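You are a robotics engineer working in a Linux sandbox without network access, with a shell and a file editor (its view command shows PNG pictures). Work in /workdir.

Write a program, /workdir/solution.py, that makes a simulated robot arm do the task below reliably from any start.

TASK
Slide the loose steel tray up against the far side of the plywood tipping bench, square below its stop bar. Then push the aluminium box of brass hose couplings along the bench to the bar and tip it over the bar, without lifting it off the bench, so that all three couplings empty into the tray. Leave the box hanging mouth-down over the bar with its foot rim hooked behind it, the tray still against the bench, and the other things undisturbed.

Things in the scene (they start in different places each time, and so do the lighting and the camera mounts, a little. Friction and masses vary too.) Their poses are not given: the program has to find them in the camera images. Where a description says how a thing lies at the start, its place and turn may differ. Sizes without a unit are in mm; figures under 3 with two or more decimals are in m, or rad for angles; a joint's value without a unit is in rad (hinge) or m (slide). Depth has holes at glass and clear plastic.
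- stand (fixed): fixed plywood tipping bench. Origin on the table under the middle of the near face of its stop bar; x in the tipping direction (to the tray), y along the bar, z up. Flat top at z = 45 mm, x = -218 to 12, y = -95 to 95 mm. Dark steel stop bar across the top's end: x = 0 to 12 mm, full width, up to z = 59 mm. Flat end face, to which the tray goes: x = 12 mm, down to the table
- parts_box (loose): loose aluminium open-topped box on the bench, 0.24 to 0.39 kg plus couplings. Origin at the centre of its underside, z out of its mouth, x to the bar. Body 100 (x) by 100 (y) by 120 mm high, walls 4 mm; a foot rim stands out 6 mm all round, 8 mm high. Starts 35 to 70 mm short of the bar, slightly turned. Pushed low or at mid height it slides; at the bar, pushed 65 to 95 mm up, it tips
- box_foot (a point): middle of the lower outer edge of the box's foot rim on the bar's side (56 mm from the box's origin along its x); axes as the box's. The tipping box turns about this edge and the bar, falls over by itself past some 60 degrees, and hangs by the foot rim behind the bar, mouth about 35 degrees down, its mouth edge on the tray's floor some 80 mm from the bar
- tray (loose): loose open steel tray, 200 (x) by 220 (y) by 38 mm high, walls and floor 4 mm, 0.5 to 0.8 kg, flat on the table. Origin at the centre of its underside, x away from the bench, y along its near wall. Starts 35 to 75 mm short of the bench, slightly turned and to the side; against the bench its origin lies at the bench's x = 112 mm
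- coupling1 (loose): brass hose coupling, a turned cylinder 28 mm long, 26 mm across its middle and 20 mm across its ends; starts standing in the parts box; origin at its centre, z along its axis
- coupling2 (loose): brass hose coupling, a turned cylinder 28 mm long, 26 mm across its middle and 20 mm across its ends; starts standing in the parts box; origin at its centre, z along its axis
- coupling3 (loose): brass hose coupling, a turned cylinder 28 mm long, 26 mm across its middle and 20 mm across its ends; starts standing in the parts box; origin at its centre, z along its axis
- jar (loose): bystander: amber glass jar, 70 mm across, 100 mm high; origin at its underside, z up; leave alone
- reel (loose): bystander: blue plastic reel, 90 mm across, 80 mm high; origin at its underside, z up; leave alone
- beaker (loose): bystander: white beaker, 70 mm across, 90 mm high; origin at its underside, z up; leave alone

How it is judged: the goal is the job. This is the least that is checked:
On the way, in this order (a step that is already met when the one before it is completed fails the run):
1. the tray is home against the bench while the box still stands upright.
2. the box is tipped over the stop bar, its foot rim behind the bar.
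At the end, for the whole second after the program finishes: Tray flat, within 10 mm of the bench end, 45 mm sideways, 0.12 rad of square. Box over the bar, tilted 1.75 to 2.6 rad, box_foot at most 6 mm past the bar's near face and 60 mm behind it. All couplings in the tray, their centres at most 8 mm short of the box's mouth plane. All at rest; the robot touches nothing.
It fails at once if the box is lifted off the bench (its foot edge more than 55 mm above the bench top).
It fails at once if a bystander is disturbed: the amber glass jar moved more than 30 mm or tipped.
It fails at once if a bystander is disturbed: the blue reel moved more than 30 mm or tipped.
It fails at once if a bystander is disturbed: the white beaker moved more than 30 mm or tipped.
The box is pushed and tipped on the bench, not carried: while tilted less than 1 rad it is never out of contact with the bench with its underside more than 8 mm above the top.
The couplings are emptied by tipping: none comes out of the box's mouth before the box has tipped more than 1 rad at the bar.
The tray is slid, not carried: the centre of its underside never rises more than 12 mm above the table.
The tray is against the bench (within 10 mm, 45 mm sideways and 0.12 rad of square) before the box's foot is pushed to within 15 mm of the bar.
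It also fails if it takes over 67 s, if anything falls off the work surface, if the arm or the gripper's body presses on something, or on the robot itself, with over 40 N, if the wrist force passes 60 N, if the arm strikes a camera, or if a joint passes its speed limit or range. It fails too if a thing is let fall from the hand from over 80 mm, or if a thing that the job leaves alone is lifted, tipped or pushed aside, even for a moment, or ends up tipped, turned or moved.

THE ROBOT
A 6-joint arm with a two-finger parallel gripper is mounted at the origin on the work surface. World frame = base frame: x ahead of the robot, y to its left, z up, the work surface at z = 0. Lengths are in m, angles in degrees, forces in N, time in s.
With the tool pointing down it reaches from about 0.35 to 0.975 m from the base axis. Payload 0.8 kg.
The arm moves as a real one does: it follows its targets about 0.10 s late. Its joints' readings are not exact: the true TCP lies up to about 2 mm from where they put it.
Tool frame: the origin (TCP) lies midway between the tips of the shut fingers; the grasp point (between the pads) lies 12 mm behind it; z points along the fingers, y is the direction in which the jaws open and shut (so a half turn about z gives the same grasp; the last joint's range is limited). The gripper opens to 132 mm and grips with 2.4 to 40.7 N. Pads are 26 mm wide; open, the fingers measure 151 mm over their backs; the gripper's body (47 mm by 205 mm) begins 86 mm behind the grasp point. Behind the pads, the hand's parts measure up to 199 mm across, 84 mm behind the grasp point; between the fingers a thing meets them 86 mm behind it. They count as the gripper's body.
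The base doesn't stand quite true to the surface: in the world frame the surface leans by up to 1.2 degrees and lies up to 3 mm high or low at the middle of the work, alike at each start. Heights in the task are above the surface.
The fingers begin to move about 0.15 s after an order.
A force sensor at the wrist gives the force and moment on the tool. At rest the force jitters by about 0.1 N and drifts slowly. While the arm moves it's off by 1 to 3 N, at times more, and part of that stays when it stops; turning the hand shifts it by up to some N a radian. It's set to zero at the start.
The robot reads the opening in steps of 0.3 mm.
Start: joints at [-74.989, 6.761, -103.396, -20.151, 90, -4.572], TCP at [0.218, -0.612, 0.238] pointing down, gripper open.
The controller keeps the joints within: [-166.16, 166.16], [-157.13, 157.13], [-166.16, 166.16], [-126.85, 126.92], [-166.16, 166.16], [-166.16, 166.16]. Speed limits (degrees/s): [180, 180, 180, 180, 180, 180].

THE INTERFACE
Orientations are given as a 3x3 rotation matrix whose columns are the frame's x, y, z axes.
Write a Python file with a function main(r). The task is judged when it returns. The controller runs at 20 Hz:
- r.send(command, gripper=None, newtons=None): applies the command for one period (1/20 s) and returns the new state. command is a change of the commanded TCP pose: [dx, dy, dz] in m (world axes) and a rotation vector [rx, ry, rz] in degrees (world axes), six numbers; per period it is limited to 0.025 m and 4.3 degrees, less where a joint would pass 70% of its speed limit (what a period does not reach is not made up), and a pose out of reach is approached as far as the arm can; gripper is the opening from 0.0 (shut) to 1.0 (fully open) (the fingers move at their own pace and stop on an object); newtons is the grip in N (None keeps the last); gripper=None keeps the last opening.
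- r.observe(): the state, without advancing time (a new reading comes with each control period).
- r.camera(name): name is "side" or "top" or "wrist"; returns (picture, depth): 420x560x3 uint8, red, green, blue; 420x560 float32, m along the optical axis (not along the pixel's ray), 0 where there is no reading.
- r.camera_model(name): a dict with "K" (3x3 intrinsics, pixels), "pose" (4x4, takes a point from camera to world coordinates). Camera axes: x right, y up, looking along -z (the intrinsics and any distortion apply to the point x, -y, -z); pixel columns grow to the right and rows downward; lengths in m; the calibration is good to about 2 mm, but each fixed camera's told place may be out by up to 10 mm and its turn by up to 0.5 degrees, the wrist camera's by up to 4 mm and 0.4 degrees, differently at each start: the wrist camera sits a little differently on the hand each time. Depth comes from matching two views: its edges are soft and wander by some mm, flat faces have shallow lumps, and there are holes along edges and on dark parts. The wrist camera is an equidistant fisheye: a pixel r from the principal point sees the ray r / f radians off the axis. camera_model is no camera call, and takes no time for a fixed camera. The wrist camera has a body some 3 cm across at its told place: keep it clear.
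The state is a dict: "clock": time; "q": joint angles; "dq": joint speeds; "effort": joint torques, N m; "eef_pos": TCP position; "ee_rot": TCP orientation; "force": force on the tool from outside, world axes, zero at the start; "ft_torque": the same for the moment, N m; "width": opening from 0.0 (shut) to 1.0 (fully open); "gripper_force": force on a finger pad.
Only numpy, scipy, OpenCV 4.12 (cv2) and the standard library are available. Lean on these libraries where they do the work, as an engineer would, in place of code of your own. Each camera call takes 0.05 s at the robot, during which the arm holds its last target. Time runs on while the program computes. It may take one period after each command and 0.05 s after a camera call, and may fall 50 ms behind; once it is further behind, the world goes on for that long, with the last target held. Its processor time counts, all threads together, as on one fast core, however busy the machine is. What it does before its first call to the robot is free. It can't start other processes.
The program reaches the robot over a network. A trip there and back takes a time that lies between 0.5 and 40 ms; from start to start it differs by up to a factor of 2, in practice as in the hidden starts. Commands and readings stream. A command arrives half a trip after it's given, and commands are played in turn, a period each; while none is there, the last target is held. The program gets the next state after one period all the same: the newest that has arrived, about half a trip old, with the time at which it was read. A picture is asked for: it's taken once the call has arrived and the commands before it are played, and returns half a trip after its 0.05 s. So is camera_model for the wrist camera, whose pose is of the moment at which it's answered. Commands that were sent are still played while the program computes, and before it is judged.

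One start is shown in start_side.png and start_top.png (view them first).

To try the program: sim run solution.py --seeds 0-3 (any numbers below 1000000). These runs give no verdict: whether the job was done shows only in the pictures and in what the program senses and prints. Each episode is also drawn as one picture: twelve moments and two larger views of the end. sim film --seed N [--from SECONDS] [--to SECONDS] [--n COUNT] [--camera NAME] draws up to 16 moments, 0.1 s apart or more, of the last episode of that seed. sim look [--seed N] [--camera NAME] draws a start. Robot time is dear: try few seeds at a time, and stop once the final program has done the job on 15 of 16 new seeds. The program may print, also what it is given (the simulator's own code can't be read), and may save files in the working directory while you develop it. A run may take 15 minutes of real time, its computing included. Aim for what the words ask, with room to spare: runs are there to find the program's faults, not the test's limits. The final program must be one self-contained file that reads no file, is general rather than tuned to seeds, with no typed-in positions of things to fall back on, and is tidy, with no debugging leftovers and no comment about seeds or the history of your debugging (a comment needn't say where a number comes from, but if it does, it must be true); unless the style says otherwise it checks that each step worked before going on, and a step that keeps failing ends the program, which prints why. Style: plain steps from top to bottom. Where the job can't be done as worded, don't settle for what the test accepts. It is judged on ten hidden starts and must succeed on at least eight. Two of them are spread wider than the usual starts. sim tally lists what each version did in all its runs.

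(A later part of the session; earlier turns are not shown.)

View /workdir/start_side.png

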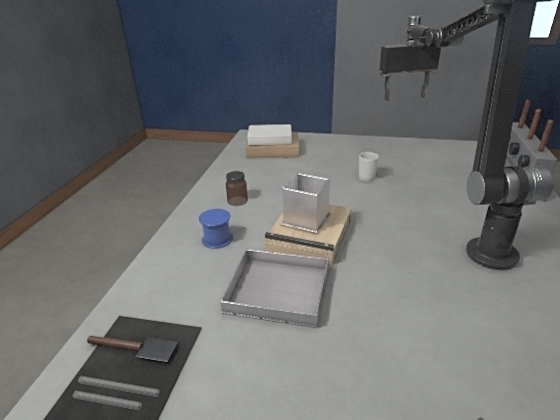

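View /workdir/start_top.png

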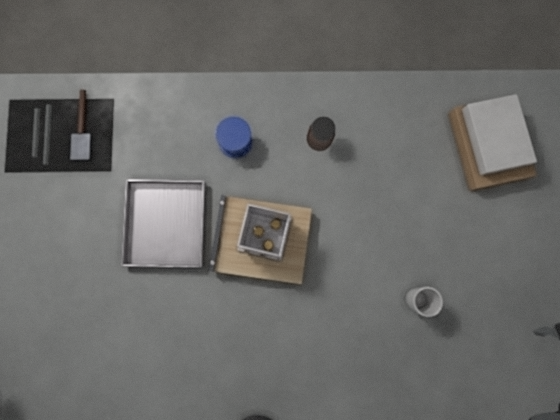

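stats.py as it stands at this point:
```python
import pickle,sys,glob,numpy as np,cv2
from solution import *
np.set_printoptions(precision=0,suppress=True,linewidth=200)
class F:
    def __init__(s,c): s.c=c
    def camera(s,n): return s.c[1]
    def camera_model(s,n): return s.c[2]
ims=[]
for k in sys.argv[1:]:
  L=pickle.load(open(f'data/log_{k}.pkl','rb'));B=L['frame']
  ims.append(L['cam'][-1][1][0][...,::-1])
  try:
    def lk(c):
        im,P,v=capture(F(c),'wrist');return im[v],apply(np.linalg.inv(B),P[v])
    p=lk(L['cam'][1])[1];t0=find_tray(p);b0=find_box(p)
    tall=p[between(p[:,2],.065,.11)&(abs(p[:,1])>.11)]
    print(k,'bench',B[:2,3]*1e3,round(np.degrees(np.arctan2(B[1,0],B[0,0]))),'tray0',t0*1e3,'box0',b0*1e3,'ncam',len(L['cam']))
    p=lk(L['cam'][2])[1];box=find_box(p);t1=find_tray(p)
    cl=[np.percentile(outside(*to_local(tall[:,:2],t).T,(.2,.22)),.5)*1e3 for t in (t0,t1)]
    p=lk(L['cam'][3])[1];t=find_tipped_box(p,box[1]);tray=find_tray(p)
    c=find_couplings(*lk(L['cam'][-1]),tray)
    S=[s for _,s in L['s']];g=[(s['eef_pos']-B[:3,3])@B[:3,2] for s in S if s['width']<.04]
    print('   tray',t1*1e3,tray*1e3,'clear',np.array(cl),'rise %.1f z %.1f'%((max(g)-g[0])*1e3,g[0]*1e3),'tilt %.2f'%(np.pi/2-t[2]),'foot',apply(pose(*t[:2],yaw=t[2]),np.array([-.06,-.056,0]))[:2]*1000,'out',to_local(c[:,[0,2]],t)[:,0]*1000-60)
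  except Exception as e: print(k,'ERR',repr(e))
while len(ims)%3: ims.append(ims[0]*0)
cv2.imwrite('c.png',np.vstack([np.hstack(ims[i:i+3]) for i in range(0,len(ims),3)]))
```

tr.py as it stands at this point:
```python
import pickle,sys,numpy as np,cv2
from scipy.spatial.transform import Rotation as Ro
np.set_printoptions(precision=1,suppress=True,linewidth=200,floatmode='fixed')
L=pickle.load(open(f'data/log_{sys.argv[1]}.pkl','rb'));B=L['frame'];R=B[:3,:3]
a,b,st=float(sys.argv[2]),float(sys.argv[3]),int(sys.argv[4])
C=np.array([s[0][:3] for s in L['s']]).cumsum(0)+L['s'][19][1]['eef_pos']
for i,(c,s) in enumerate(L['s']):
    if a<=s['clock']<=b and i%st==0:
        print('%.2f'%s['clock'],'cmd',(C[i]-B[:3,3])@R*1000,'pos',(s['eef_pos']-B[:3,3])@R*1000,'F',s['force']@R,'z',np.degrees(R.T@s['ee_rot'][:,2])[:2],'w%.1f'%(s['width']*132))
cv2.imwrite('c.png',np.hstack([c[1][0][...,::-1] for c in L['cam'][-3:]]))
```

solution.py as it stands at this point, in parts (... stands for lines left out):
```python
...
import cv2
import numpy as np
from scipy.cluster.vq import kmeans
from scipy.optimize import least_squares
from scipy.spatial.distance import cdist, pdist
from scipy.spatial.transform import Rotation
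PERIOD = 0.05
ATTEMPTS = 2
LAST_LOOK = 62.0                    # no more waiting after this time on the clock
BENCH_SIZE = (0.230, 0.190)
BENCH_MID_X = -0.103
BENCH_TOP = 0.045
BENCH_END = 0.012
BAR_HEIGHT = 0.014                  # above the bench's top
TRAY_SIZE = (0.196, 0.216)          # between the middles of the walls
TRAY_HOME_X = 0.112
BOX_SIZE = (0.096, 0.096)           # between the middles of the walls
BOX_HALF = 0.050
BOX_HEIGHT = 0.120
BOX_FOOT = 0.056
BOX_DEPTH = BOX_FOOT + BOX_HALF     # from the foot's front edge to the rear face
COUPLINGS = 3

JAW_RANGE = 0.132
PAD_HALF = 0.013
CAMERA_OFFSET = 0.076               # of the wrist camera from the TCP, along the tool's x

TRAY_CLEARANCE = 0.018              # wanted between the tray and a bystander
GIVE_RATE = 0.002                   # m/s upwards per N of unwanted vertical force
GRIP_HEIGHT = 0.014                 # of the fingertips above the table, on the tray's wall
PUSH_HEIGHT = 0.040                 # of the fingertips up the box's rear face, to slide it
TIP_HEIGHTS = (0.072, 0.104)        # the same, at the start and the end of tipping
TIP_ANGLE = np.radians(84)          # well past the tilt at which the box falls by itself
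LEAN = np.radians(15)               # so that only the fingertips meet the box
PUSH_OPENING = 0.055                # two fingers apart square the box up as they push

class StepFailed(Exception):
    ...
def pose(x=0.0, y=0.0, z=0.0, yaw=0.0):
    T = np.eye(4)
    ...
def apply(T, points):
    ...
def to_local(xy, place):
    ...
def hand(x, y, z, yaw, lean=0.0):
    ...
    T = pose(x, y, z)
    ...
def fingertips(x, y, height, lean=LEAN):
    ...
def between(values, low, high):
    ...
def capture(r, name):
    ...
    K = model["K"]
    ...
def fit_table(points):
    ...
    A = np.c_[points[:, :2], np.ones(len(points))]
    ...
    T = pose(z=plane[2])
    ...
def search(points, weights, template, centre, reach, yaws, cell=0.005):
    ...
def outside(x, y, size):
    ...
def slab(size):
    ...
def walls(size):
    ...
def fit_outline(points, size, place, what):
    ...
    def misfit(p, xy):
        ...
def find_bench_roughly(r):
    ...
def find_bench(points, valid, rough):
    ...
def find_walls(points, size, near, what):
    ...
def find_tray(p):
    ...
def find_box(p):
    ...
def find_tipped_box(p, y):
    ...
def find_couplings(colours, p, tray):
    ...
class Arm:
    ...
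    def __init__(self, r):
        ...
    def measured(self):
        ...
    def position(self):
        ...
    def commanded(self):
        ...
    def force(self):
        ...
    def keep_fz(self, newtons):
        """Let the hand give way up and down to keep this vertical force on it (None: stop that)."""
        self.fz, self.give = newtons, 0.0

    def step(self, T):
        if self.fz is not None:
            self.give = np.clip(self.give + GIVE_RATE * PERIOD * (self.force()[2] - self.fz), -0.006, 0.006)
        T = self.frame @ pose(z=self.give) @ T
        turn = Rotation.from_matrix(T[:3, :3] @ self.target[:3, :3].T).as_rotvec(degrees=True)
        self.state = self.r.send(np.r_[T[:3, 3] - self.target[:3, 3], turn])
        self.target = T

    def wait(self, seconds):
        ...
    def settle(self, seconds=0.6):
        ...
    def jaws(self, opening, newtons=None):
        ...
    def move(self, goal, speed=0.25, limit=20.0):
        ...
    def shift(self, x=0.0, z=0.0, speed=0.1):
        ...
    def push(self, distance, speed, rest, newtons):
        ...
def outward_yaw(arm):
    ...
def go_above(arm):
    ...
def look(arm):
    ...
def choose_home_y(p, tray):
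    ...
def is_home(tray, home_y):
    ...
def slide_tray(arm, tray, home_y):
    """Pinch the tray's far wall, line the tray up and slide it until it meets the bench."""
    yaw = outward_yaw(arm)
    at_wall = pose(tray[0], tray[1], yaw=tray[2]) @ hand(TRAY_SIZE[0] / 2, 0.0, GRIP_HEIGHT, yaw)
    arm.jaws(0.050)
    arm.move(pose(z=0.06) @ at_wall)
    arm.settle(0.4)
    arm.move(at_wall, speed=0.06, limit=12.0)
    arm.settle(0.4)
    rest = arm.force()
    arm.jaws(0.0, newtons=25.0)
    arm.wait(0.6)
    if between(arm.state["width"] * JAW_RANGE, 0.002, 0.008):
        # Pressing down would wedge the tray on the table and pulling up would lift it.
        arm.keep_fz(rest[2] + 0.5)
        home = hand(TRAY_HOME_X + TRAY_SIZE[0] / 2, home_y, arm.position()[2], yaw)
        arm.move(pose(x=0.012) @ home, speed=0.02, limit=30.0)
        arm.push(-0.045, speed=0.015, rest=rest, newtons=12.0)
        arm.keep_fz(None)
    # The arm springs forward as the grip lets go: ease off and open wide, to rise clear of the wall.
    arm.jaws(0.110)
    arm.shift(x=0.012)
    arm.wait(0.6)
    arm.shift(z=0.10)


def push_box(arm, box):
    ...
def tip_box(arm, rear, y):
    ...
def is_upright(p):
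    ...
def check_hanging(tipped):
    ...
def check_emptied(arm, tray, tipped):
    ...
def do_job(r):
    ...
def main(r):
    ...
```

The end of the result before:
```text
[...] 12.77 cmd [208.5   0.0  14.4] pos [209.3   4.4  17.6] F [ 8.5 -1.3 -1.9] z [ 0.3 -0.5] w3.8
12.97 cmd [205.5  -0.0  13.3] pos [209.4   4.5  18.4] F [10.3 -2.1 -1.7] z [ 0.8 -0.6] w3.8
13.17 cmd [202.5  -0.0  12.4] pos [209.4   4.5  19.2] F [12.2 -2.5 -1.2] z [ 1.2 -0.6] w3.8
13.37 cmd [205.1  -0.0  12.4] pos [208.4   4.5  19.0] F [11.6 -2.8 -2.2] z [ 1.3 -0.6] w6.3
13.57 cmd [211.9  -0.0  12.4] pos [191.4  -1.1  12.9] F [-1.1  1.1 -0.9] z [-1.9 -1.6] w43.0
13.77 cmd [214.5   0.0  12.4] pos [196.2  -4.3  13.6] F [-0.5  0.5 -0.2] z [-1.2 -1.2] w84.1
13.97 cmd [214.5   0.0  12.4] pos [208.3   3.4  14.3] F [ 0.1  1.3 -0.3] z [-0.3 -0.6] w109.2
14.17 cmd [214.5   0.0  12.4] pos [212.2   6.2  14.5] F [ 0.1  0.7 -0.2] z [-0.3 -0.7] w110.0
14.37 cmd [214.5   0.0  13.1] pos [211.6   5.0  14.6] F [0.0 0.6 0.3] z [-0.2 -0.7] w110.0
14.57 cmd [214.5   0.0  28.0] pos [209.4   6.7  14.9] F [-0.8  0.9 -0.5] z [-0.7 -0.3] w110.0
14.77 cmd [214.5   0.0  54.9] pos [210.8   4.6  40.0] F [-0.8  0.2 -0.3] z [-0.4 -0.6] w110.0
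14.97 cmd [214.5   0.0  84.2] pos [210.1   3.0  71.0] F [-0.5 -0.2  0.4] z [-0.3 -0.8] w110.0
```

```bash
cd /workdir; python3 - <<'E'
s=open('solution.py').read()
def rep(a,b):
    global s
    assert s.count(a)==1,a
    s=s.replace(a,b)
rep('''            self.give = np.clip(self.give + GIVE_RATE * PERIOD * (self.force()[2] - self.fz), -0.006, 0.006)
''','''            excess = self.force()[2] - self.fz
            rate = GIVE_UP if excess > 0 else GIVE_DOWN
            self.give = np.clip(self.give + rate * excess * PERIOD, -0.006, 0.006)
''')
rep("GIVE_RATE = 0.002                   # m/s upwards per N of unwanted vertical force\n","GIVE_UP, GIVE_DOWN = 0.0012, 0.0005  # m/s per N of unwanted vertical force\n")
rep("rest[2] + 0.5)","rest[2] + 1.0)")
open('solution.py','w').write(s)
E
cat solution.py wrap.txt > dev.py; sim run dev.py --seeds 114,101,15 | tee out.txt | grep -v drawn; K=$(grep ' log ' out.txt | awk '{print $2}'); python3 stats.py $K; for k in $K; do python3 tr.py $k 8.3 13 4; echo; done
```

```text
seed 114: ran (39.95 s, 0.23 s of it while the program computed)
  peaks (forces smoothed over 0.04 s; joint_speed as a share of its limit): {'wrist_N': 16.15, 'joint_speed': 0.45}
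  printed:
    Done: tray home, box hanging on the bar, all couplings in the tray.
    log 400107
seed 101: ran (39.64 s, 0.33 s of it while the program computed)
  peaks (forces smoothed over 0.04 s; joint_speed as a share of its limit): {'wrist_N': 13.2, 'joint_speed': 0.49}
  printed:
    Done: tray home, box hanging on the bar, all couplings in the tray.
    log 379566
seed 15: ran (42.01 s, 0.23 s of it while the program computed)
  peaks (forces smoothed over 0.04 s; joint_speed as a share of its limit): {'wrist_N': 12.46, 'joint_speed': 0.55}
  printed:
    Done: tray home, box hanging on the bar, all couplings in the tray.
    log 375921
3 run
400107 bench [ 513. -175.] 98 tray0 [172.   8.  -0.] box0 [ -91.  -12. -144.] ncam 6
   tray [114.   2. -14.] [114.   2. -19.] clear [183. 176.] rise 4.5 z 16.6 tilt 2.21 foot [-11.  70.] out [54. 71. 50.]
379566 bench [454. -48.] 95 tray0 [159.  14. -56.] box0 [-90. -10.  36.] ncam 6
   tray [111.  -0. -14.] [111.  -0. -16.] clear [43. 58.] rise 3.9 z 17.2 tilt 2.22 foot [-13.  71.] out [57. 57. 33.]
375921 bench [508. 128.] 73 tray0 [171. -16. -39.] box0 [-107.   15.  111.] ncam 6
   tray [113.   2.   6.] [113.   2.   4.] clear [69. 51.] rise 7.9 z 17.3 tilt 2.24 foot [-14.  74.] out [33. 48. 56.]
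8.37 cmd [267.6   7.6  14.0] pos [271.0  11.7  16.6] F [ 5.7  0.4 -0.4] z [ 0.7 -0.9] w4.1
8.57 cmd [264.1   7.0  14.4] pos [270.6  11.6  16.6] F [7.6 4.1 4.5] z [ 1.1 -0.9] w4.1
8.77 cmd [259.5   6.2  15.9] pos [270.7  11.6  16.5] F [10.0  6.8  8.8] z [ 1.8 -0.9] w4.1
8.97 cmd [254.1   5.3  18.0] pos [264.7  11.4  16.6] F [ 8.7 -0.2  2.7] z [ 1.5 -0.8] w4.1
9.17 cmd [248.3   4.4  18.5] pos [255.0  12.1  16.6] F [7.4 0.1 1.8] z [ 0.9 -0.6] w4.1
9.37 cmd [242.5   3.4  19.0] pos [247.6  12.1  16.6] F [6.3 0.1 1.2] z [ 0.6 -0.5] w3.8
9.57 cmd [236.8   2.4  19.3] pos [240.4  12.1  16.6] F [6.0 0.9 0.0] z [ 0.4 -0.3] w3.8
9.77 cmd [231.6   1.6  19.4] pos [231.3  12.1  16.7] F [ 3.4  0.6 -3.3] z [-0.1 -0.1] w3.8
9.97 cmd [227.2   0.9  19.1] pos [224.5   9.9  18.2] F [ 2.3  0.6 -5.4] z [-0.3 -0.2] w3.8
10.17 cmd [224.0   0.3  18.6] pos [220.7   7.2  20.1] F [ 1.7  0.9 -5.6] z [-0.3 -0.5] w4.1
10.37 cmd [222.2   0.0  18.0] pos [217.9   5.6  20.6] F [ 1.7  1.0 -6.2] z [-0.4 -0.6] w4.1
10.57 cmd [220.5   0.0  17.4] pos [216.6   5.0  19.9] F [ 1.5  1.7 -5.7] z [-0.5 -0.7] w4.1
10.77 cmd [217.5   0.0  16.7] pos [215.6   4.6  19.1] F [ 2.5  1.9 -5.5] z [-0.2 -0.7] w4.1
10.97 cmd [214.5   0.0  16.1] pos [215.4   4.7  18.2] F [ 5.6  2.4 -3.9] z [ 0.2 -0.8] w3.8
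11.17 cmd [211.5   0.0  15.7] pos [215.5   4.6  17.6] F [ 8.2  3.6 -2.5] z [ 0.7 -0.8] w4.1
11.37 cmd [208.5   0.0  15.4] pos [215.6   4.5  17.1] F [10.1  3.9 -1.6] z [ 1.2 -0.9] w4.1
11.57 cmd [205.5   0.0  15.2] pos [215.7   4.4  16.7] F [11.2  4.8 -0.6] z [ 1.7 -1.0] w4.1
11.77 cmd [202.5   0.0  15.3] pos [215.8   4.3  16.6] F [12.6  7.7  2.9] z [ 2.2 -1.1] w4.4
11.97 cmd [201.3   0.0  15.5] pos [215.8   4.3  16.6] F [13.7  8.8  4.4] z [ 2.7 -1.1] w4.4
12.17 cmd [207.0   0.0  15.5] pos [205.8   4.1  17.5] F [ 6.4  3.9 -3.4] z [ 0.6 -1.0] w23.7
12.37 cmd [212.7   0.0  15.5] pos [195.2  -3.3  24.1] F [0.9 0.9 0.2] z [-1.6 -1.8] w64.0
12.57 cmd [213.0   0.0  15.5] pos [201.1  -2.3  22.8] F [ 1.4  0.9 -0.0] z [-0.9 -1.6] w104.0
12.77 cmd [213.0   0.0  15.5] pos [208.0   0.7  20.2] F [ 0.7 -0.1  0.1] z [-0.7 -1.1] w110.0
12.97 cmd [213.0   0.0  15.5] pos [212.7   2.7  18.5] F [ 1.0 -0.0 -0.1] z [-0.3 -0.9] w110.0

8.40 cmd [256.4   8.4  14.0] pos [259.3  13.3  17.2] F [4.5 1.0 0.5] z [ 1.2 -0.5] w4.1
8.60 cmd [255.7   8.2  14.1] pos [259.3  13.2  17.2] F [4.1 1.4 1.6] z [ 1.3 -0.5] w4.1
8.80 cmd [253.0   7.5  14.3] pos [259.3  13.2  17.2] F [4.5 1.4 1.3] z [ 1.3 -0.5] w4.1
9.00 cmd [248.7   6.5  15.0] pos [259.4  13.3  17.2] F [5.5 3.4 4.5] z [ 1.9 -0.4] w4.1
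9.20 cmd [243.4   5.2  16.2] pos [254.3  12.1  17.2] F [4.7 2.4 3.0] z [ 1.8 -0.4] w4.1
9.40 cmd [237.8   3.8  16.9] pos [247.7  11.2  17.2] F [5.0 2.6 1.8] z [ 1.6 -0.3] w4.1
9.60 cmd [232.2   2.5  17.5] pos [241.1  10.2  17.2] F [4.7 2.6 1.4] z [ 1.5 -0.2] w4.1
9.80 cmd [227.4   1.3  18.0] pos [234.9   9.2  17.2] F [4.1 2.5 1.6] z [ 1.3 -0.2] w4.1
10.00 cmd [223.8   0.4  18.4] pos [229.3   8.4  17.2] F [ 4.1  2.4 -0.2] z [ 1.1 -0.2] w4.1
10.20 cmd [222.1   0.0  18.3] pos [220.0   7.3  17.2] F [ 0.8  1.4 -3.1] z [-0.1 -0.3] w3.8
10.40 cmd [219.7   0.0  17.8] pos [216.6   6.8  17.6] F [ 0.6  1.3 -4.6] z [-0.2 -0.3] w3.8
10.60 cmd [216.8   0.0  17.2] pos [214.6   5.2  18.7] F [ 1.4  0.5 -5.7] z [-0.0 -0.5] w3.8
10.80 cmd [213.8   0.0  16.5] pos [214.2   3.9  19.6] F [ 2.7 -0.8 -5.2] z [ 0.4 -0.7] w3.8
11.00 cmd [210.8   0.0  15.9] pos [214.0   3.4  20.0] F [ 5.2 -0.6 -3.8] z [ 0.9 -0.8] w3.8
11.20 cmd [207.8   0.0  15.5] pos [213.8   2.8  20.5] F [ 7.0 -0.3 -2.9] z [ 1.4 -0.9] w3.8
11.40 cmd [204.8   0.0  15.1] pos [213.8   2.5  20.8] F [ 8.5 -0.4 -2.3] z [ 1.9 -1.0] w4.1
11.60 cmd [201.8   0.0  14.7] pos [213.9   2.4  20.9] F [ 9.7 -0.4 -2.5] z [ 2.4 -1.0] w4.1
11.80 cmd [198.8   0.0  14.4] pos [213.9   2.4  21.0] F [11.3 -0.3 -2.1] z [ 3.0 -1.0] w4.1
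12.00 cmd [199.2   0.0  14.3] pos [214.0   2.4  21.1] F [12.3 -0.6 -2.2] z [ 3.4 -1.0] w4.4
12.20 cmd [205.8   0.0  14.3] pos [198.9   2.4  19.1] F [ 2.6  1.5 -2.9] z [-0.1 -1.2] w33.2
12.40 cmd [210.0   0.0  14.3] pos [194.1   1.5  19.0] F [-0.8  0.8 -0.7] z [-1.0 -1.3] w74.1
12.60 cmd [210.0   0.0  14.3] pos [201.6   4.5  16.8] F [-1.0  0.8 -0.3] z [-0.8 -0.9] w107.8
12.80 cmd [210.0   0.0  14.3] pos [206.3   6.1  15.7] F [-0.8  0.8 -0.3] z [-0.6 -0.7] w110.0
13.00 cmd [210.0   0.0  14.3] pos [207.5   5.4  16.1] F [-0.9  1.1 -0.1] z [-0.4 -0.8] w110.0

8.37 cmd [268.7 -19.3  14.0] pos [263.1 -17.3  16.5] F [-0.2  0.6  0.1] z [-0.4 -0.8] w50.1
8.57 cmd [268.7 -19.3  14.0] pos [263.3 -17.5  16.6] F [-0.4  0.6  0.1] z [-0.4 -0.8] w50.1
8.77 cmd [268.7 -19.3  14.0] pos [263.3 -17.5  16.6] F [-0.4  0.6  0.3] z [-0.4 -0.8] w50.1
8.97 cmd [268.7 -19.3  14.0] pos [263.3 -17.5  16.6] F [-0.3  0.6  0.3] z [-0.4 -0.8] w31.0
9.17 cmd [268.7 -19.3  14.0] pos [265.2 -16.4  17.3] F [ 0.1 -1.1  0.1] z [-0.3 -0.9] w3.8
9.37 cmd [268.7 -19.3  14.0] pos [265.2 -16.4  17.3] F [-0.0 -0.1  1.0] z [-0.3 -0.9] w3.8
9.57 cmd [267.5 -18.8  14.1] pos [265.2 -16.4  17.3] F [ 1.1 -0.7  1.6] z [-0.1 -0.8] w3.8
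9.77 cmd [264.9 -17.7  14.4] pos [265.1 -16.2  17.3] F [ 2.9 -2.3  3.5] z [-0.0 -0.9] w3.8
9.97 cmd [261.2 -16.2  15.3] pos [262.0 -12.8  17.3] F [ 3.0 -2.7  4.3] z [-0.2 -0.9] w3.8
10.17 cmd [256.6 -14.3  16.2] pos [256.8  -9.3  17.3] F [ 3.2 -0.9  3.1] z [-0.3 -0.6] w3.8
10.37 cmd [251.5 -12.2  17.0] pos [249.5  -8.1  17.3] F [3.3 0.3 2.1] z [-0.4 -0.5] w3.8
10.57 cmd [246.0  -9.9  17.5] pos [242.1  -7.4  17.4] F [2.9 0.2 0.9] z [-0.5 -0.5] w3.8
10.77 cmd [240.6  -7.7  17.7] pos [235.4  -5.9  17.4] F [ 1.9 -0.1 -0.4] z [-0.7 -0.5] w3.8
10.97 cmd [235.4  -5.5  17.9] pos [229.6  -3.9  17.4] F [ 1.4  0.5 -1.9] z [-0.8 -0.6] w3.8
11.17 cmd [230.6  -3.6  17.8] pos [224.5  -1.7  17.5] F [ 0.8  0.4 -2.7] z [-0.8 -0.6] w3.8
11.37 cmd [226.7  -1.9  17.7] pos [221.3   0.1  18.1] F [ 0.0  0.2 -3.8] z [-0.6 -0.6] w3.8
11.57 cmd [223.8  -0.7  17.4] pos [219.3   1.2  19.3] F [ 0.7  0.3 -3.5] z [-0.4 -0.7] w3.8
11.77 cmd [222.2  -0.1  17.0] pos [217.4   2.0  19.4] F [ 0.5  0.2 -3.5] z [-0.3 -0.7] w3.8
11.97 cmd [220.5  -0.0  16.5] pos [216.7   2.3  19.3] F [ 0.7  0.4 -3.4] z [-0.3 -0.7] w3.8
12.17 cmd [217.5  -0.0  16.0] pos [213.7   2.3  18.7] F [ 0.3  0.5 -3.5] z [-0.3 -0.8] w3.8
12.37 cmd [214.5  -0.0  15.6] pos [210.8   2.1  18.4] F [ 1.0  0.5 -3.0] z [-0.3 -0.8] w3.8
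12.57 cmd [211.5  -0.0  15.2] pos [210.3   3.2  19.0] F [ 2.4  1.1 -2.4] z [ 0.1 -0.7] w3.8
12.77 cmd [208.5  -0.0  14.8] pos [209.7   4.5  19.2] F [ 4.9  1.8 -2.4] z [ 0.4 -0.6] w3.8
12.97 cmd [205.5  -0.0  14.4] pos [209.4   5.1  20.1] F [ 6.6  1.7 -2.2] z [ 0.8 -0.5] w3.8
```

```bash
cd /workdir; python3 - <<'E'
s=open('solution.py').read()
def rep(a,b):
    global s
    assert s.count(a)==1,a
    s=s.replace(a,b)
rep('''            excess = self.force()[2] - self.fz
            rate = GIVE_UP if excess > 0 else GIVE_DOWN
            self.give = np.clip(self.give + rate * excess * PERIOD, -0.006, 0.006)
''','''            wanted = GIVE * max(self.force()[2] - self.fz, 0.0)
            self.give += (wanted - self.give) * PERIOD / GIVE_TIME
''')
rep("GIVE_UP, GIVE_DOWN = 0.0012, 0.0005  # m/s per N of unwanted vertical force\n","GIVE = 0.0009                       # m per N by which the hand rises when it bears down too hard\nGIVE_TIME = 0.5                     # s it takes over that\n")
rep('''"""Let the hand give way up and down to keep this vertical force on it (None: stop that)."""''','''"""Let the hand give way upwards, like a spring, above this vertical force (None: stop that)."""''')
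s=s.replace("keep_fz","give_way")
rep('''        # Pressing down would wedge the tray on the table and pulling up would lift it.
        arm.give_way(rest[2] + 1.0)
''','''        # Bear down enough to keep the tray flat, but not so hard that friction wedges it.
        arm.give_way(rest[2] + 2.0)
''')
rep("arm.position()[2], yaw)","arm.position()[2] - 0.003, yaw)")
open('solution.py','w').write(s)
E
cat solution.py wrap.txt > dev.py; sim run dev.py --seeds 114,101,15 | tee out.txt | grep -v drawn; K=$(grep ' log ' out.txt | awk '{print $2}'); python3 stats.py $K; for k in $K; do python3 tr.py $k 8.3 13 4; echo; done
```

```text
seed 114: ran (39.75 s, 0.23 s of it while the program computed)
  peaks (forces smoothed over 0.04 s; joint_speed as a share of its limit): {'wrist_N': 23.26, 'joint_speed': 0.45}
  printed:
    Done: tray home, box hanging on the bar, all couplings in the tray.
    log 400107
seed 101: ran (39.88 s, 0.32 s of it while the program computed)
  peaks (forces smoothed over 0.04 s; joint_speed as a share of its limit): {'wrist_N': 13.12, 'joint_speed': 0.49}
  printed:
    Done: tray home, box hanging on the bar, all couplings in the tray.
    log 379566
seed 15: ran (41.61 s, 0.23 s of it while the program computed)
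  peaks (forces smoothed over 0.04 s; joint_speed as a share of its limit): {'wrist_N': 12.53, 'joint_speed': 0.55}
  printed:
    Done: tray home, box hanging on the bar, all couplings in the tray.
    log 375921
3 run
400107 bench [ 513. -175.] 98 tray0 [172.   8.  -0.] box0 [ -91.  -12. -144.] ncam 6
   tray [114.   4. -20.] [114.   4. -17.] clear [183. 176.] rise 0.7 z 16.6 tilt 2.21 foot [-11.  70.] out [53. 50. 61.]
379566 bench [454. -48.] 95 tray0 [159.  14. -56.] box0 [-90. -10.  36.] ncam 6
   tray [112.   1.   2.] [112.   1.  -2.] clear [43. 56.] rise 0.3 z 17.2 tilt 2.22 foot [-13.  71.] out [56. 35. 57.]
375921 bench [508. 128.] 73 tray0 [171. -16. -39.] box0 [-107.   15.  111.] ncam 6
   tray [113.   3.   8.] [112.   3.   6.] clear [69. 50.] rise 2.4 z 17.3 tilt 2.24 foot [-14.  74.] out [36. 45. 55.]
8.37 cmd [267.6   7.6  14.0] pos [271.2  11.7  16.6] F [ 5.8  0.4 -0.4] z [ 0.8 -0.9] w4.1
8.57 cmd [264.1   7.0  14.1] pos [270.6  11.6  16.6] F [7.4 4.0 4.6] z [ 1.1 -0.9] w4.1
8.77 cmd [259.5   6.2  15.4] pos [269.5  11.1  16.6] F [9.7 0.4 1.2] z [ 1.6 -1.0] w4.1
8.97 cmd [254.1   5.3  14.8] pos [260.7  11.2  16.6] F [7.6 2.3 4.0] z [ 1.0 -0.9] w4.1
9.17 cmd [248.3   4.4  15.8] pos [260.8  11.2  16.5] F [10.9  6.8  9.4] z [ 2.0 -0.9] w4.4
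9.37 cmd [242.5   3.4  18.0] pos [261.0  11.2  16.5] F [13.3  8.7 14.4] z [ 3.1 -0.9] w4.6
9.57 cmd [236.8   2.4  17.8] pos [237.4  11.4  16.6] F [1.8 0.8 0.6] z [-0.2 -0.4] w3.8
9.77 cmd [231.6   1.6  16.7] pos [235.4  10.5  16.6] F [ 7.0 -0.0 -0.4] z [ 0.5 -0.4] w3.8
9.97 cmd [227.2   0.9  16.4] pos [229.7  10.1  16.5] F [ 8.2 12.5 14.8] z [ 0.4 -0.4] w3.8
10.17 cmd [224.0   0.3  19.3] pos [227.9   8.8  16.6] F [ 7.7  0.1 -1.1] z [ 0.7 -0.4] w3.8
10.37 cmd [222.2   0.0  17.4] pos [219.2   9.0  17.0] F [ 3.0 -0.0 -4.6] z [-0.1 -0.2] w3.8
10.57 cmd [220.5   0.0  16.1] pos [217.3   7.3  17.1] F [ 2.5  1.2 -4.9] z [-0.3 -0.4] w3.8
10.77 cmd [217.5   0.0  15.2] pos [215.5   6.1  16.7] F [ 3.7  1.7 -4.2] z [-0.2 -0.5] w3.8
10.97 cmd [214.5   0.0  15.0] pos [215.6   6.0  16.5] F [7.7 8.5 5.3] z [ 0.1 -0.6] w3.8
11.17 cmd [211.5   0.0  15.8] pos [215.6   6.0  16.5] F [ 9.4 10.3  7.4] z [ 0.6 -0.7] w3.8
11.37 cmd [208.5   0.0  17.1] pos [215.7   5.9  16.5] F [11.1 11.1  8.7] z [ 1.1 -0.8] w4.1
11.57 cmd [205.5  -0.0  18.1] pos [215.8   5.9  16.5] F [11.8  9.5  6.5] z [ 1.7 -0.7] w4.1
11.77 cmd [202.5  -0.0  18.1] pos [215.9   5.9  16.5] F [13.0 10.8  8.1] z [ 2.2 -0.8] w4.4
11.97 cmd [205.1   0.0  18.1] pos [214.8   5.7  16.4] F [10.7  6.2  1.8] z [ 2.3 -0.8] w6.8
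12.17 cmd [211.9   0.0  18.1] pos [195.8   2.4  21.1] F [ 0.8  0.2 -0.4] z [-2.0 -0.9] w43.6
12.37 cmd [214.5   0.0  18.1] pos [197.0   1.3  22.7] F [ 0.1  1.6 -0.4] z [-1.7 -1.0] w84.4
12.57 cmd [214.5   0.0  18.1] pos [207.4   0.2  23.3] F [ 1.1  0.9 -0.3] z [-1.0 -1.1] w109.2
12.77 cmd [214.5   0.0  18.1] pos [212.7   2.0  21.9] F [0.7 0.2 0.0] z [-0.5 -1.0] w110.0
12.97 cmd [214.5   0.0  18.8] pos [214.0   3.1  21.0] F [ 0.8  0.0 -0.2] z [-0.2 -0.9] w110.0

8.40 cmd [256.4   8.4  14.0] pos [259.3  13.3  17.2] F [4.5 1.0 0.5] z [ 1.2 -0.5] w4.1
8.60 cmd [255.7   8.2  14.0] pos [259.3  13.2  17.2] F [4.1 1.4 1.6] z [ 1.3 -0.5] w4.1
8.80 cmd [252.8   7.5  14.0] pos [259.3  13.2  17.2] F [4.6 1.3 1.3] z [ 1.3 -0.5] w4.1
9.00 cmd [248.3   6.4  14.2] pos [259.4  13.3  17.2] F [5.7 3.4 4.7] z [ 2.0 -0.4] w4.1
9.20 cmd [242.8   5.1  15.4] pos [259.3  13.2  17.2] F [8.0 4.0 4.3] z [ 2.9 -0.1] w4.4
9.40 cmd [237.0   3.6  15.4] pos [249.5  10.5  17.2] F [6.2 3.0 3.3] z [ 2.1 -0.3] w4.1
9.60 cmd [231.4   2.3  15.5] pos [244.0   9.1  17.2] F [6.1 3.4 4.2] z [ 2.2 -0.3] w4.4
9.80 cmd [226.6   1.1  15.7] pos [238.5   7.8  17.2] F [5.9 3.3 4.7] z [ 2.1 -0.4] w4.4
10.00 cmd [223.2   0.3  15.9] pos [233.9   6.8  17.2] F [5.7 3.3 3.8] z [ 2.1 -0.4] w4.1
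10.20 cmd [222.0   0.0  15.9] pos [232.0   6.4  17.2] F [5.9 3.5 4.1] z [ 2.2 -0.3] w4.4
10.40 cmd [219.0  -0.0  15.8] pos [229.6   6.0  17.2] F [5.7 2.9 3.8] z [ 2.1 -0.4] w4.1
10.60 cmd [216.0  -0.0  15.7] pos [226.5   5.7  17.2] F [6.1 2.2 3.0] z [ 2.0 -0.4] w4.1
10.80 cmd [213.0  -0.0  15.5] pos [224.1   5.5  17.2] F [6.1 2.1 3.4] z [ 2.1 -0.4] w4.1
11.00 cmd [210.0  -0.0  15.4] pos [221.0   5.3  17.1] F [6.2 2.0 3.5] z [ 2.1 -0.4] w4.1
11.20 cmd [207.0  -0.0  15.4] pos [218.0   5.1  17.2] F [6.4 2.2 3.6] z [ 2.1 -0.5] w4.1
11.40 cmd [204.0  -0.0  15.4] pos [215.1   5.0  17.2] F [6.4 1.6 3.8] z [ 2.1 -0.5] w4.1
11.60 cmd [201.0  -0.0  15.1] pos [215.2   5.0  17.2] F [ 8.2 -0.5  0.5] z [ 2.8 -0.4] w4.4
11.80 cmd [198.0  -0.0  14.8] pos [215.3   5.0  17.2] F [ 9.8 -0.9  0.2] z [ 3.4 -0.4] w4.4
12.00 cmd [195.0  -0.0  14.6] pos [215.3   5.0  17.3] F [11.3 -1.6 -0.5] z [ 3.9 -0.4] w4.6
12.20 cmd [195.5  -0.0  14.6] pos [215.3   4.9  17.5] F [12.2 -1.8 -0.9] z [ 4.3 -0.4] w4.6
12.40 cmd [202.0  -0.0  14.6] pos [200.1   4.3  15.9] F [1.5 1.1 2.3] z [ 0.8 -0.6] w33.8
12.60 cmd [206.3  -0.0  14.6] pos [194.2   4.1  15.2] F [-0.2  0.2  0.4] z [-0.3 -0.6] w74.6
12.80 cmd [206.3  -0.0  14.6] pos [199.3   5.6  15.0] F [-0.6  0.2 -0.0] z [-0.2 -0.6] w108.1
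13.00 cmd [206.3  -0.0  14.6] pos [201.9   6.4  15.0] F [-1.0  1.1 -0.1] z [-0.3 -0.6] w110.0

8.37 cmd [268.7 -19.3  14.0] pos [263.1 -17.3  16.5] F [-0.2  0.6  0.1] z [-0.4 -0.8] w50.1
8.57 cmd [268.7 -19.3  14.0] pos [263.3 -17.5  16.6] F [-0.4  0.6  0.1] z [-0.4 -0.8] w50.1
8.77 cmd [268.7 -19.3  14.0] pos [263.3 -17.5  16.6] F [-0.4  0.6  0.3] z [-0.4 -0.8] w50.1
8.97 cmd [268.7 -19.3  14.0] pos [263.3 -17.5  16.6] F [-0.3  0.6  0.3] z [-0.4 -0.8] w31.0
9.17 cmd [268.7 -19.3  14.0] pos [265.2 -16.4  17.3] F [ 0.1 -1.1  0.1] z [-0.3 -0.9] w3.8
9.37 cmd [268.7 -19.3  14.0] pos [265.2 -16.4  17.3] F [-0.0 -0.1  1.0] z [-0.3 -0.9] w3.8
9.57 cmd [267.5 -18.8  14.0] pos [265.2 -16.4  17.3] F [ 1.1 -0.7  1.6] z [-0.1 -0.8] w3.8
9.77 cmd [264.9 -17.7  14.0] pos [265.1 -16.2  17.3] F [ 2.9 -2.3  3.5] z [-0.0 -0.9] w3.8
9.97 cmd [261.2 -16.2  14.7] pos [262.4 -13.1  17.3] F [ 3.2 -2.9  4.9] z [-0.2 -0.9] w3.8
10.17 cmd [256.6 -14.3  15.2] pos [257.5  -9.6  17.3] F [ 3.6 -1.1  4.1] z [-0.1 -0.7] w3.8
10.37 cmd [251.5 -12.2  15.4] pos [250.9  -8.4  17.3] F [4.3 0.0 3.8] z [-0.2 -0.5] w3.8
10.57 cmd [246.0  -9.9  15.5] pos [244.1  -7.6  17.3] F [4.4 0.1 3.7] z [-0.2 -0.6] w3.8
10.77 cmd [240.6  -7.7  15.4] pos [237.7  -6.3  17.3] F [ 3.9 -0.2  3.5] z [-0.3 -0.6] w3.8
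10.97 cmd [235.4  -5.5  15.3] pos [232.0  -4.6  17.4] F [4.0 0.0 3.1] z [-0.4 -0.7] w3.8
11.17 cmd [230.6  -3.6  15.2] pos [226.9  -2.8  17.4] F [ 3.7 -0.4  3.4] z [-0.4 -0.8] w3.8
11.37 cmd [226.7  -1.9  15.2] pos [222.6  -1.0  17.4] F [ 3.1 -0.9  2.8] z [-0.4 -0.8] w3.8
11.57 cmd [223.8  -0.7  15.1] pos [219.3   0.5  17.4] F [ 3.6 -0.8  3.1] z [-0.4 -0.8] w3.8
11.77 cmd [222.2  -0.1  15.0] pos [217.1   1.5  17.4] F [ 3.3 -1.0  3.1] z [-0.4 -0.8] w3.8
11.97 cmd [220.5  -0.0  15.0] pos [216.2   1.9  17.4] F [ 3.5 -0.8  3.0] z [-0.4 -0.8] w3.8
12.17 cmd [217.5  -0.0  14.9] pos [214.0   2.5  17.4] F [ 3.4 -0.2  3.0] z [-0.3 -0.8] w3.8
12.37 cmd [214.5  -0.0  15.0] pos [211.3   2.8  17.4] F [4.1 0.2 3.4] z [-0.2 -0.7] w3.8
12.57 cmd [211.5  -0.0  14.9] pos [209.9   4.0  17.5] F [5.8 0.2 2.2] z [-0.0 -0.6] w3.8
12.77 cmd [208.5  -0.0  14.7] pos [209.3   5.4  17.5] F [ 8.7 -1.1 -0.8] z [ 0.3 -0.4] w3.8
12.97 cmd [205.5  -0.0  14.6] pos [209.3   5.5  18.2] F [11.3 -2.6 -1.9] z [ 0.7 -0.4] w3.8
```

```bash
cd /workdir; python3 - <<'E'
s=open('solution.py').read()
def rep(a,b):
    global s
    assert s.count(a)==1,a
    s=s.replace(a,b)
rep('''            self.give += (wanted - self.give) * PERIOD / GIVE_TIME
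''','''            seconds = GIVE_TIMES[0] if wanted > self.give else GIVE_TIMES[1]
            self.give = min(self.give + (wanted - self.give) * PERIOD / seconds, GIVE_MOST)
''')
rep("GIVE = 0.0009 ","GIVE = 0.0015 ")
rep("GIVE_TIME = 0.5                     # s it takes over that\n","GIVE_TIMES = (0.5, 2.0)             # s it takes to rise, and to sink back\nGIVE_MOST = 0.005\n")
rep("rest[2] + 2.0","rest[2] + 3.0")
open('solution.py','w').write(s)
E
cat solution.py wrap.txt > dev.py; sim run dev.py --seeds 114,15 | tee out.txt | grep -v drawn; K=$(grep ' log ' out.txt | awk '{print $2}'); python3 stats.py $K; python3 tr.py 400107 8.3 12.5 3
```

```text
seed 114: ran (39.95 s, 0.23 s of it while the program computed)
  peaks (forces smoothed over 0.04 s; joint_speed as a share of its limit): {'wrist_N': 17.62, 'joint_speed': 0.45}
  printed:
    Done: tray home, box hanging on the bar, all couplings in the tray.
    log 400107
seed 15: ran (41.66 s, 0.28 s of it while the program computed)
  peaks (forces smoothed over 0.04 s; joint_speed as a share of its limit): {'wrist_N': 12.58, 'joint_speed': 0.55}
  printed:
    Done: tray home, box hanging on the bar, all couplings in the tray.
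    log 375921
2 run
400107 bench [ 513. -175.] 98 tray0 [172.   8.  -0.] box0 [ -91.  -12. -144.] ncam 6
   tray [114.   3. -16.] [114.   3. -19.] clear [183. 176.] rise 1.9 z 16.6 tilt 2.21 foot [-11.  70.] out [53. 38. 49.]
375921 bench [508. 128.] 73 tray0 [171. -16. -39.] box0 [-107.   15.  111.] ncam 6
   tray [113.   3.   9.] [113.   3.   7.] clear [69. 50.] rise 2.5 z 17.3 tilt 2.24 foot [-14.  74.] out [55. 45. 33.]
8.32 cmd [268.3   7.7  14.0] pos [271.9  11.7  16.6] F [ 6.0  0.4 -0.4] z [ 0.9 -0.9] w4.1
8.47 cmd [266.0   7.3  14.0] pos [270.5  11.6  16.6] F [6.4 1.9 1.9] z [ 0.8 -0.9] w4.1
8.62 cmd [263.0   6.8  14.3] pos [270.6  11.6  16.6] F [8.0 4.9 5.7] z [ 1.3 -0.9] w4.1
8.77 cmd [259.5   6.2  15.8] pos [269.6  11.1  16.6] F [9.7 0.4 1.2] z [ 1.6 -1.0] w4.1
8.92 cmd [255.5   5.5  15.6] pos [261.1  11.2  16.6] F [6.4 0.2 1.9] z [ 0.7 -0.9] w4.1
9.07 cmd [251.3   4.8  15.9] pos [261.2  11.2  16.5] F [9.2 4.8 7.2] z [ 1.6 -0.9] w4.1
9.22 cmd [246.9   4.1  17.7] pos [261.4  11.2  16.5] F [11.4  7.2 11.2] z [ 2.4 -0.9] w4.4
9.37 cmd [242.5   3.4  18.7] pos [251.3  11.5  16.6] F [ 7.1 -0.0  2.6] z [ 1.1 -0.6] w4.1
9.52 cmd [238.1   2.7  18.3] pos [242.7  11.7  16.6] F [6.6 3.7 4.4] z [ 0.5 -0.4] w3.8
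9.67 cmd [234.1   2.0  18.7] pos [242.8  11.7  16.5] F [ 9.7  8.7 10.5] z [ 1.4 -0.4] w4.1
9.82 cmd [230.4   1.4  18.4] pos [228.2  12.0  16.6] F [ 0.7 -0.2 -2.9] z [-0.6 -0.2] w3.8
9.97 cmd [227.2   0.9  18.1] pos [226.6  10.8  17.1] F [ 4.1  0.6 -3.6] z [ 0.0 -0.2] w3.8
10.12 cmd [224.7   0.4  17.7] pos [221.4   9.5  17.3] F [ 1.6  1.0 -5.1] z [-0.4 -0.2] w3.8
10.27 cmd [222.9   0.2  17.4] pos [220.2   7.2  18.0] F [ 2.8  0.8 -5.1] z [-0.2 -0.4] w3.8
10.42 cmd [222.1   0.0  17.1] pos [217.9   6.0  18.4] F [ 1.9  1.1 -5.8] z [-0.3 -0.5] w4.1
10.57 cmd [220.5   0.0  16.9] pos [217.3   5.8  18.3] F [ 2.1  1.8 -5.5] z [-0.4 -0.6] w4.1
10.72 cmd [218.2   0.0  16.6] pos [215.6   5.3  18.3] F [ 2.2  1.8 -5.4] z [-0.3 -0.6] w4.1
10.87 cmd [216.0   0.0  16.4] pos [215.6   5.2  18.0] F [ 4.6  2.5 -4.5] z [ 0.0 -0.7] w3.8
11.02 cmd [213.7   0.0  16.2] pos [215.6   5.2  17.7] F [ 6.8  3.5 -3.2] z [ 0.4 -0.7] w3.8
11.17 cmd [211.5   0.0  16.0] pos [215.6   5.2  17.4] F [ 8.3  4.2 -2.4] z [ 0.7 -0.7] w4.1
11.32 cmd [209.2   0.0  15.8] pos [215.7   5.1  17.1] F [ 9.8  4.5 -1.5] z [ 1.0 -0.8] w4.1
11.47 cmd [207.0   0.0  15.7] pos [215.7   5.1  16.8] F [10.5  5.1 -1.3] z [ 1.4 -0.8] w4.1
11.62 cmd [204.7   0.0  15.5] pos [215.8   5.1  16.6] F [11.6  6.4  0.9] z [ 1.8 -0.9] w4.4
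11.77 cmd [202.5   0.0  15.4] pos [215.8   5.0  16.5] F [12.7  8.9  3.8] z [ 2.2 -0.9] w4.4
11.92 cmd [201.0   0.0  15.5] pos [215.9   5.0  16.5] F [13.8 10.5  6.3] z [ 2.6 -1.0] w4.4
12.07 cmd [203.6   0.0  15.5] pos [214.9   4.7  16.5] F [12.3  6.1  0.1] z [ 2.5 -1.0] w6.8
12.22 cmd [208.8   0.0  15.5] pos [200.8   3.3  18.8] F [ 3.9  2.5 -2.1] z [-0.6 -1.0] w33.5
12.37 cmd [212.7   0.0  15.5] pos [195.1  -3.0  24.0] F [0.9 0.9 0.1] z [-1.6 -1.8] w64.0
```

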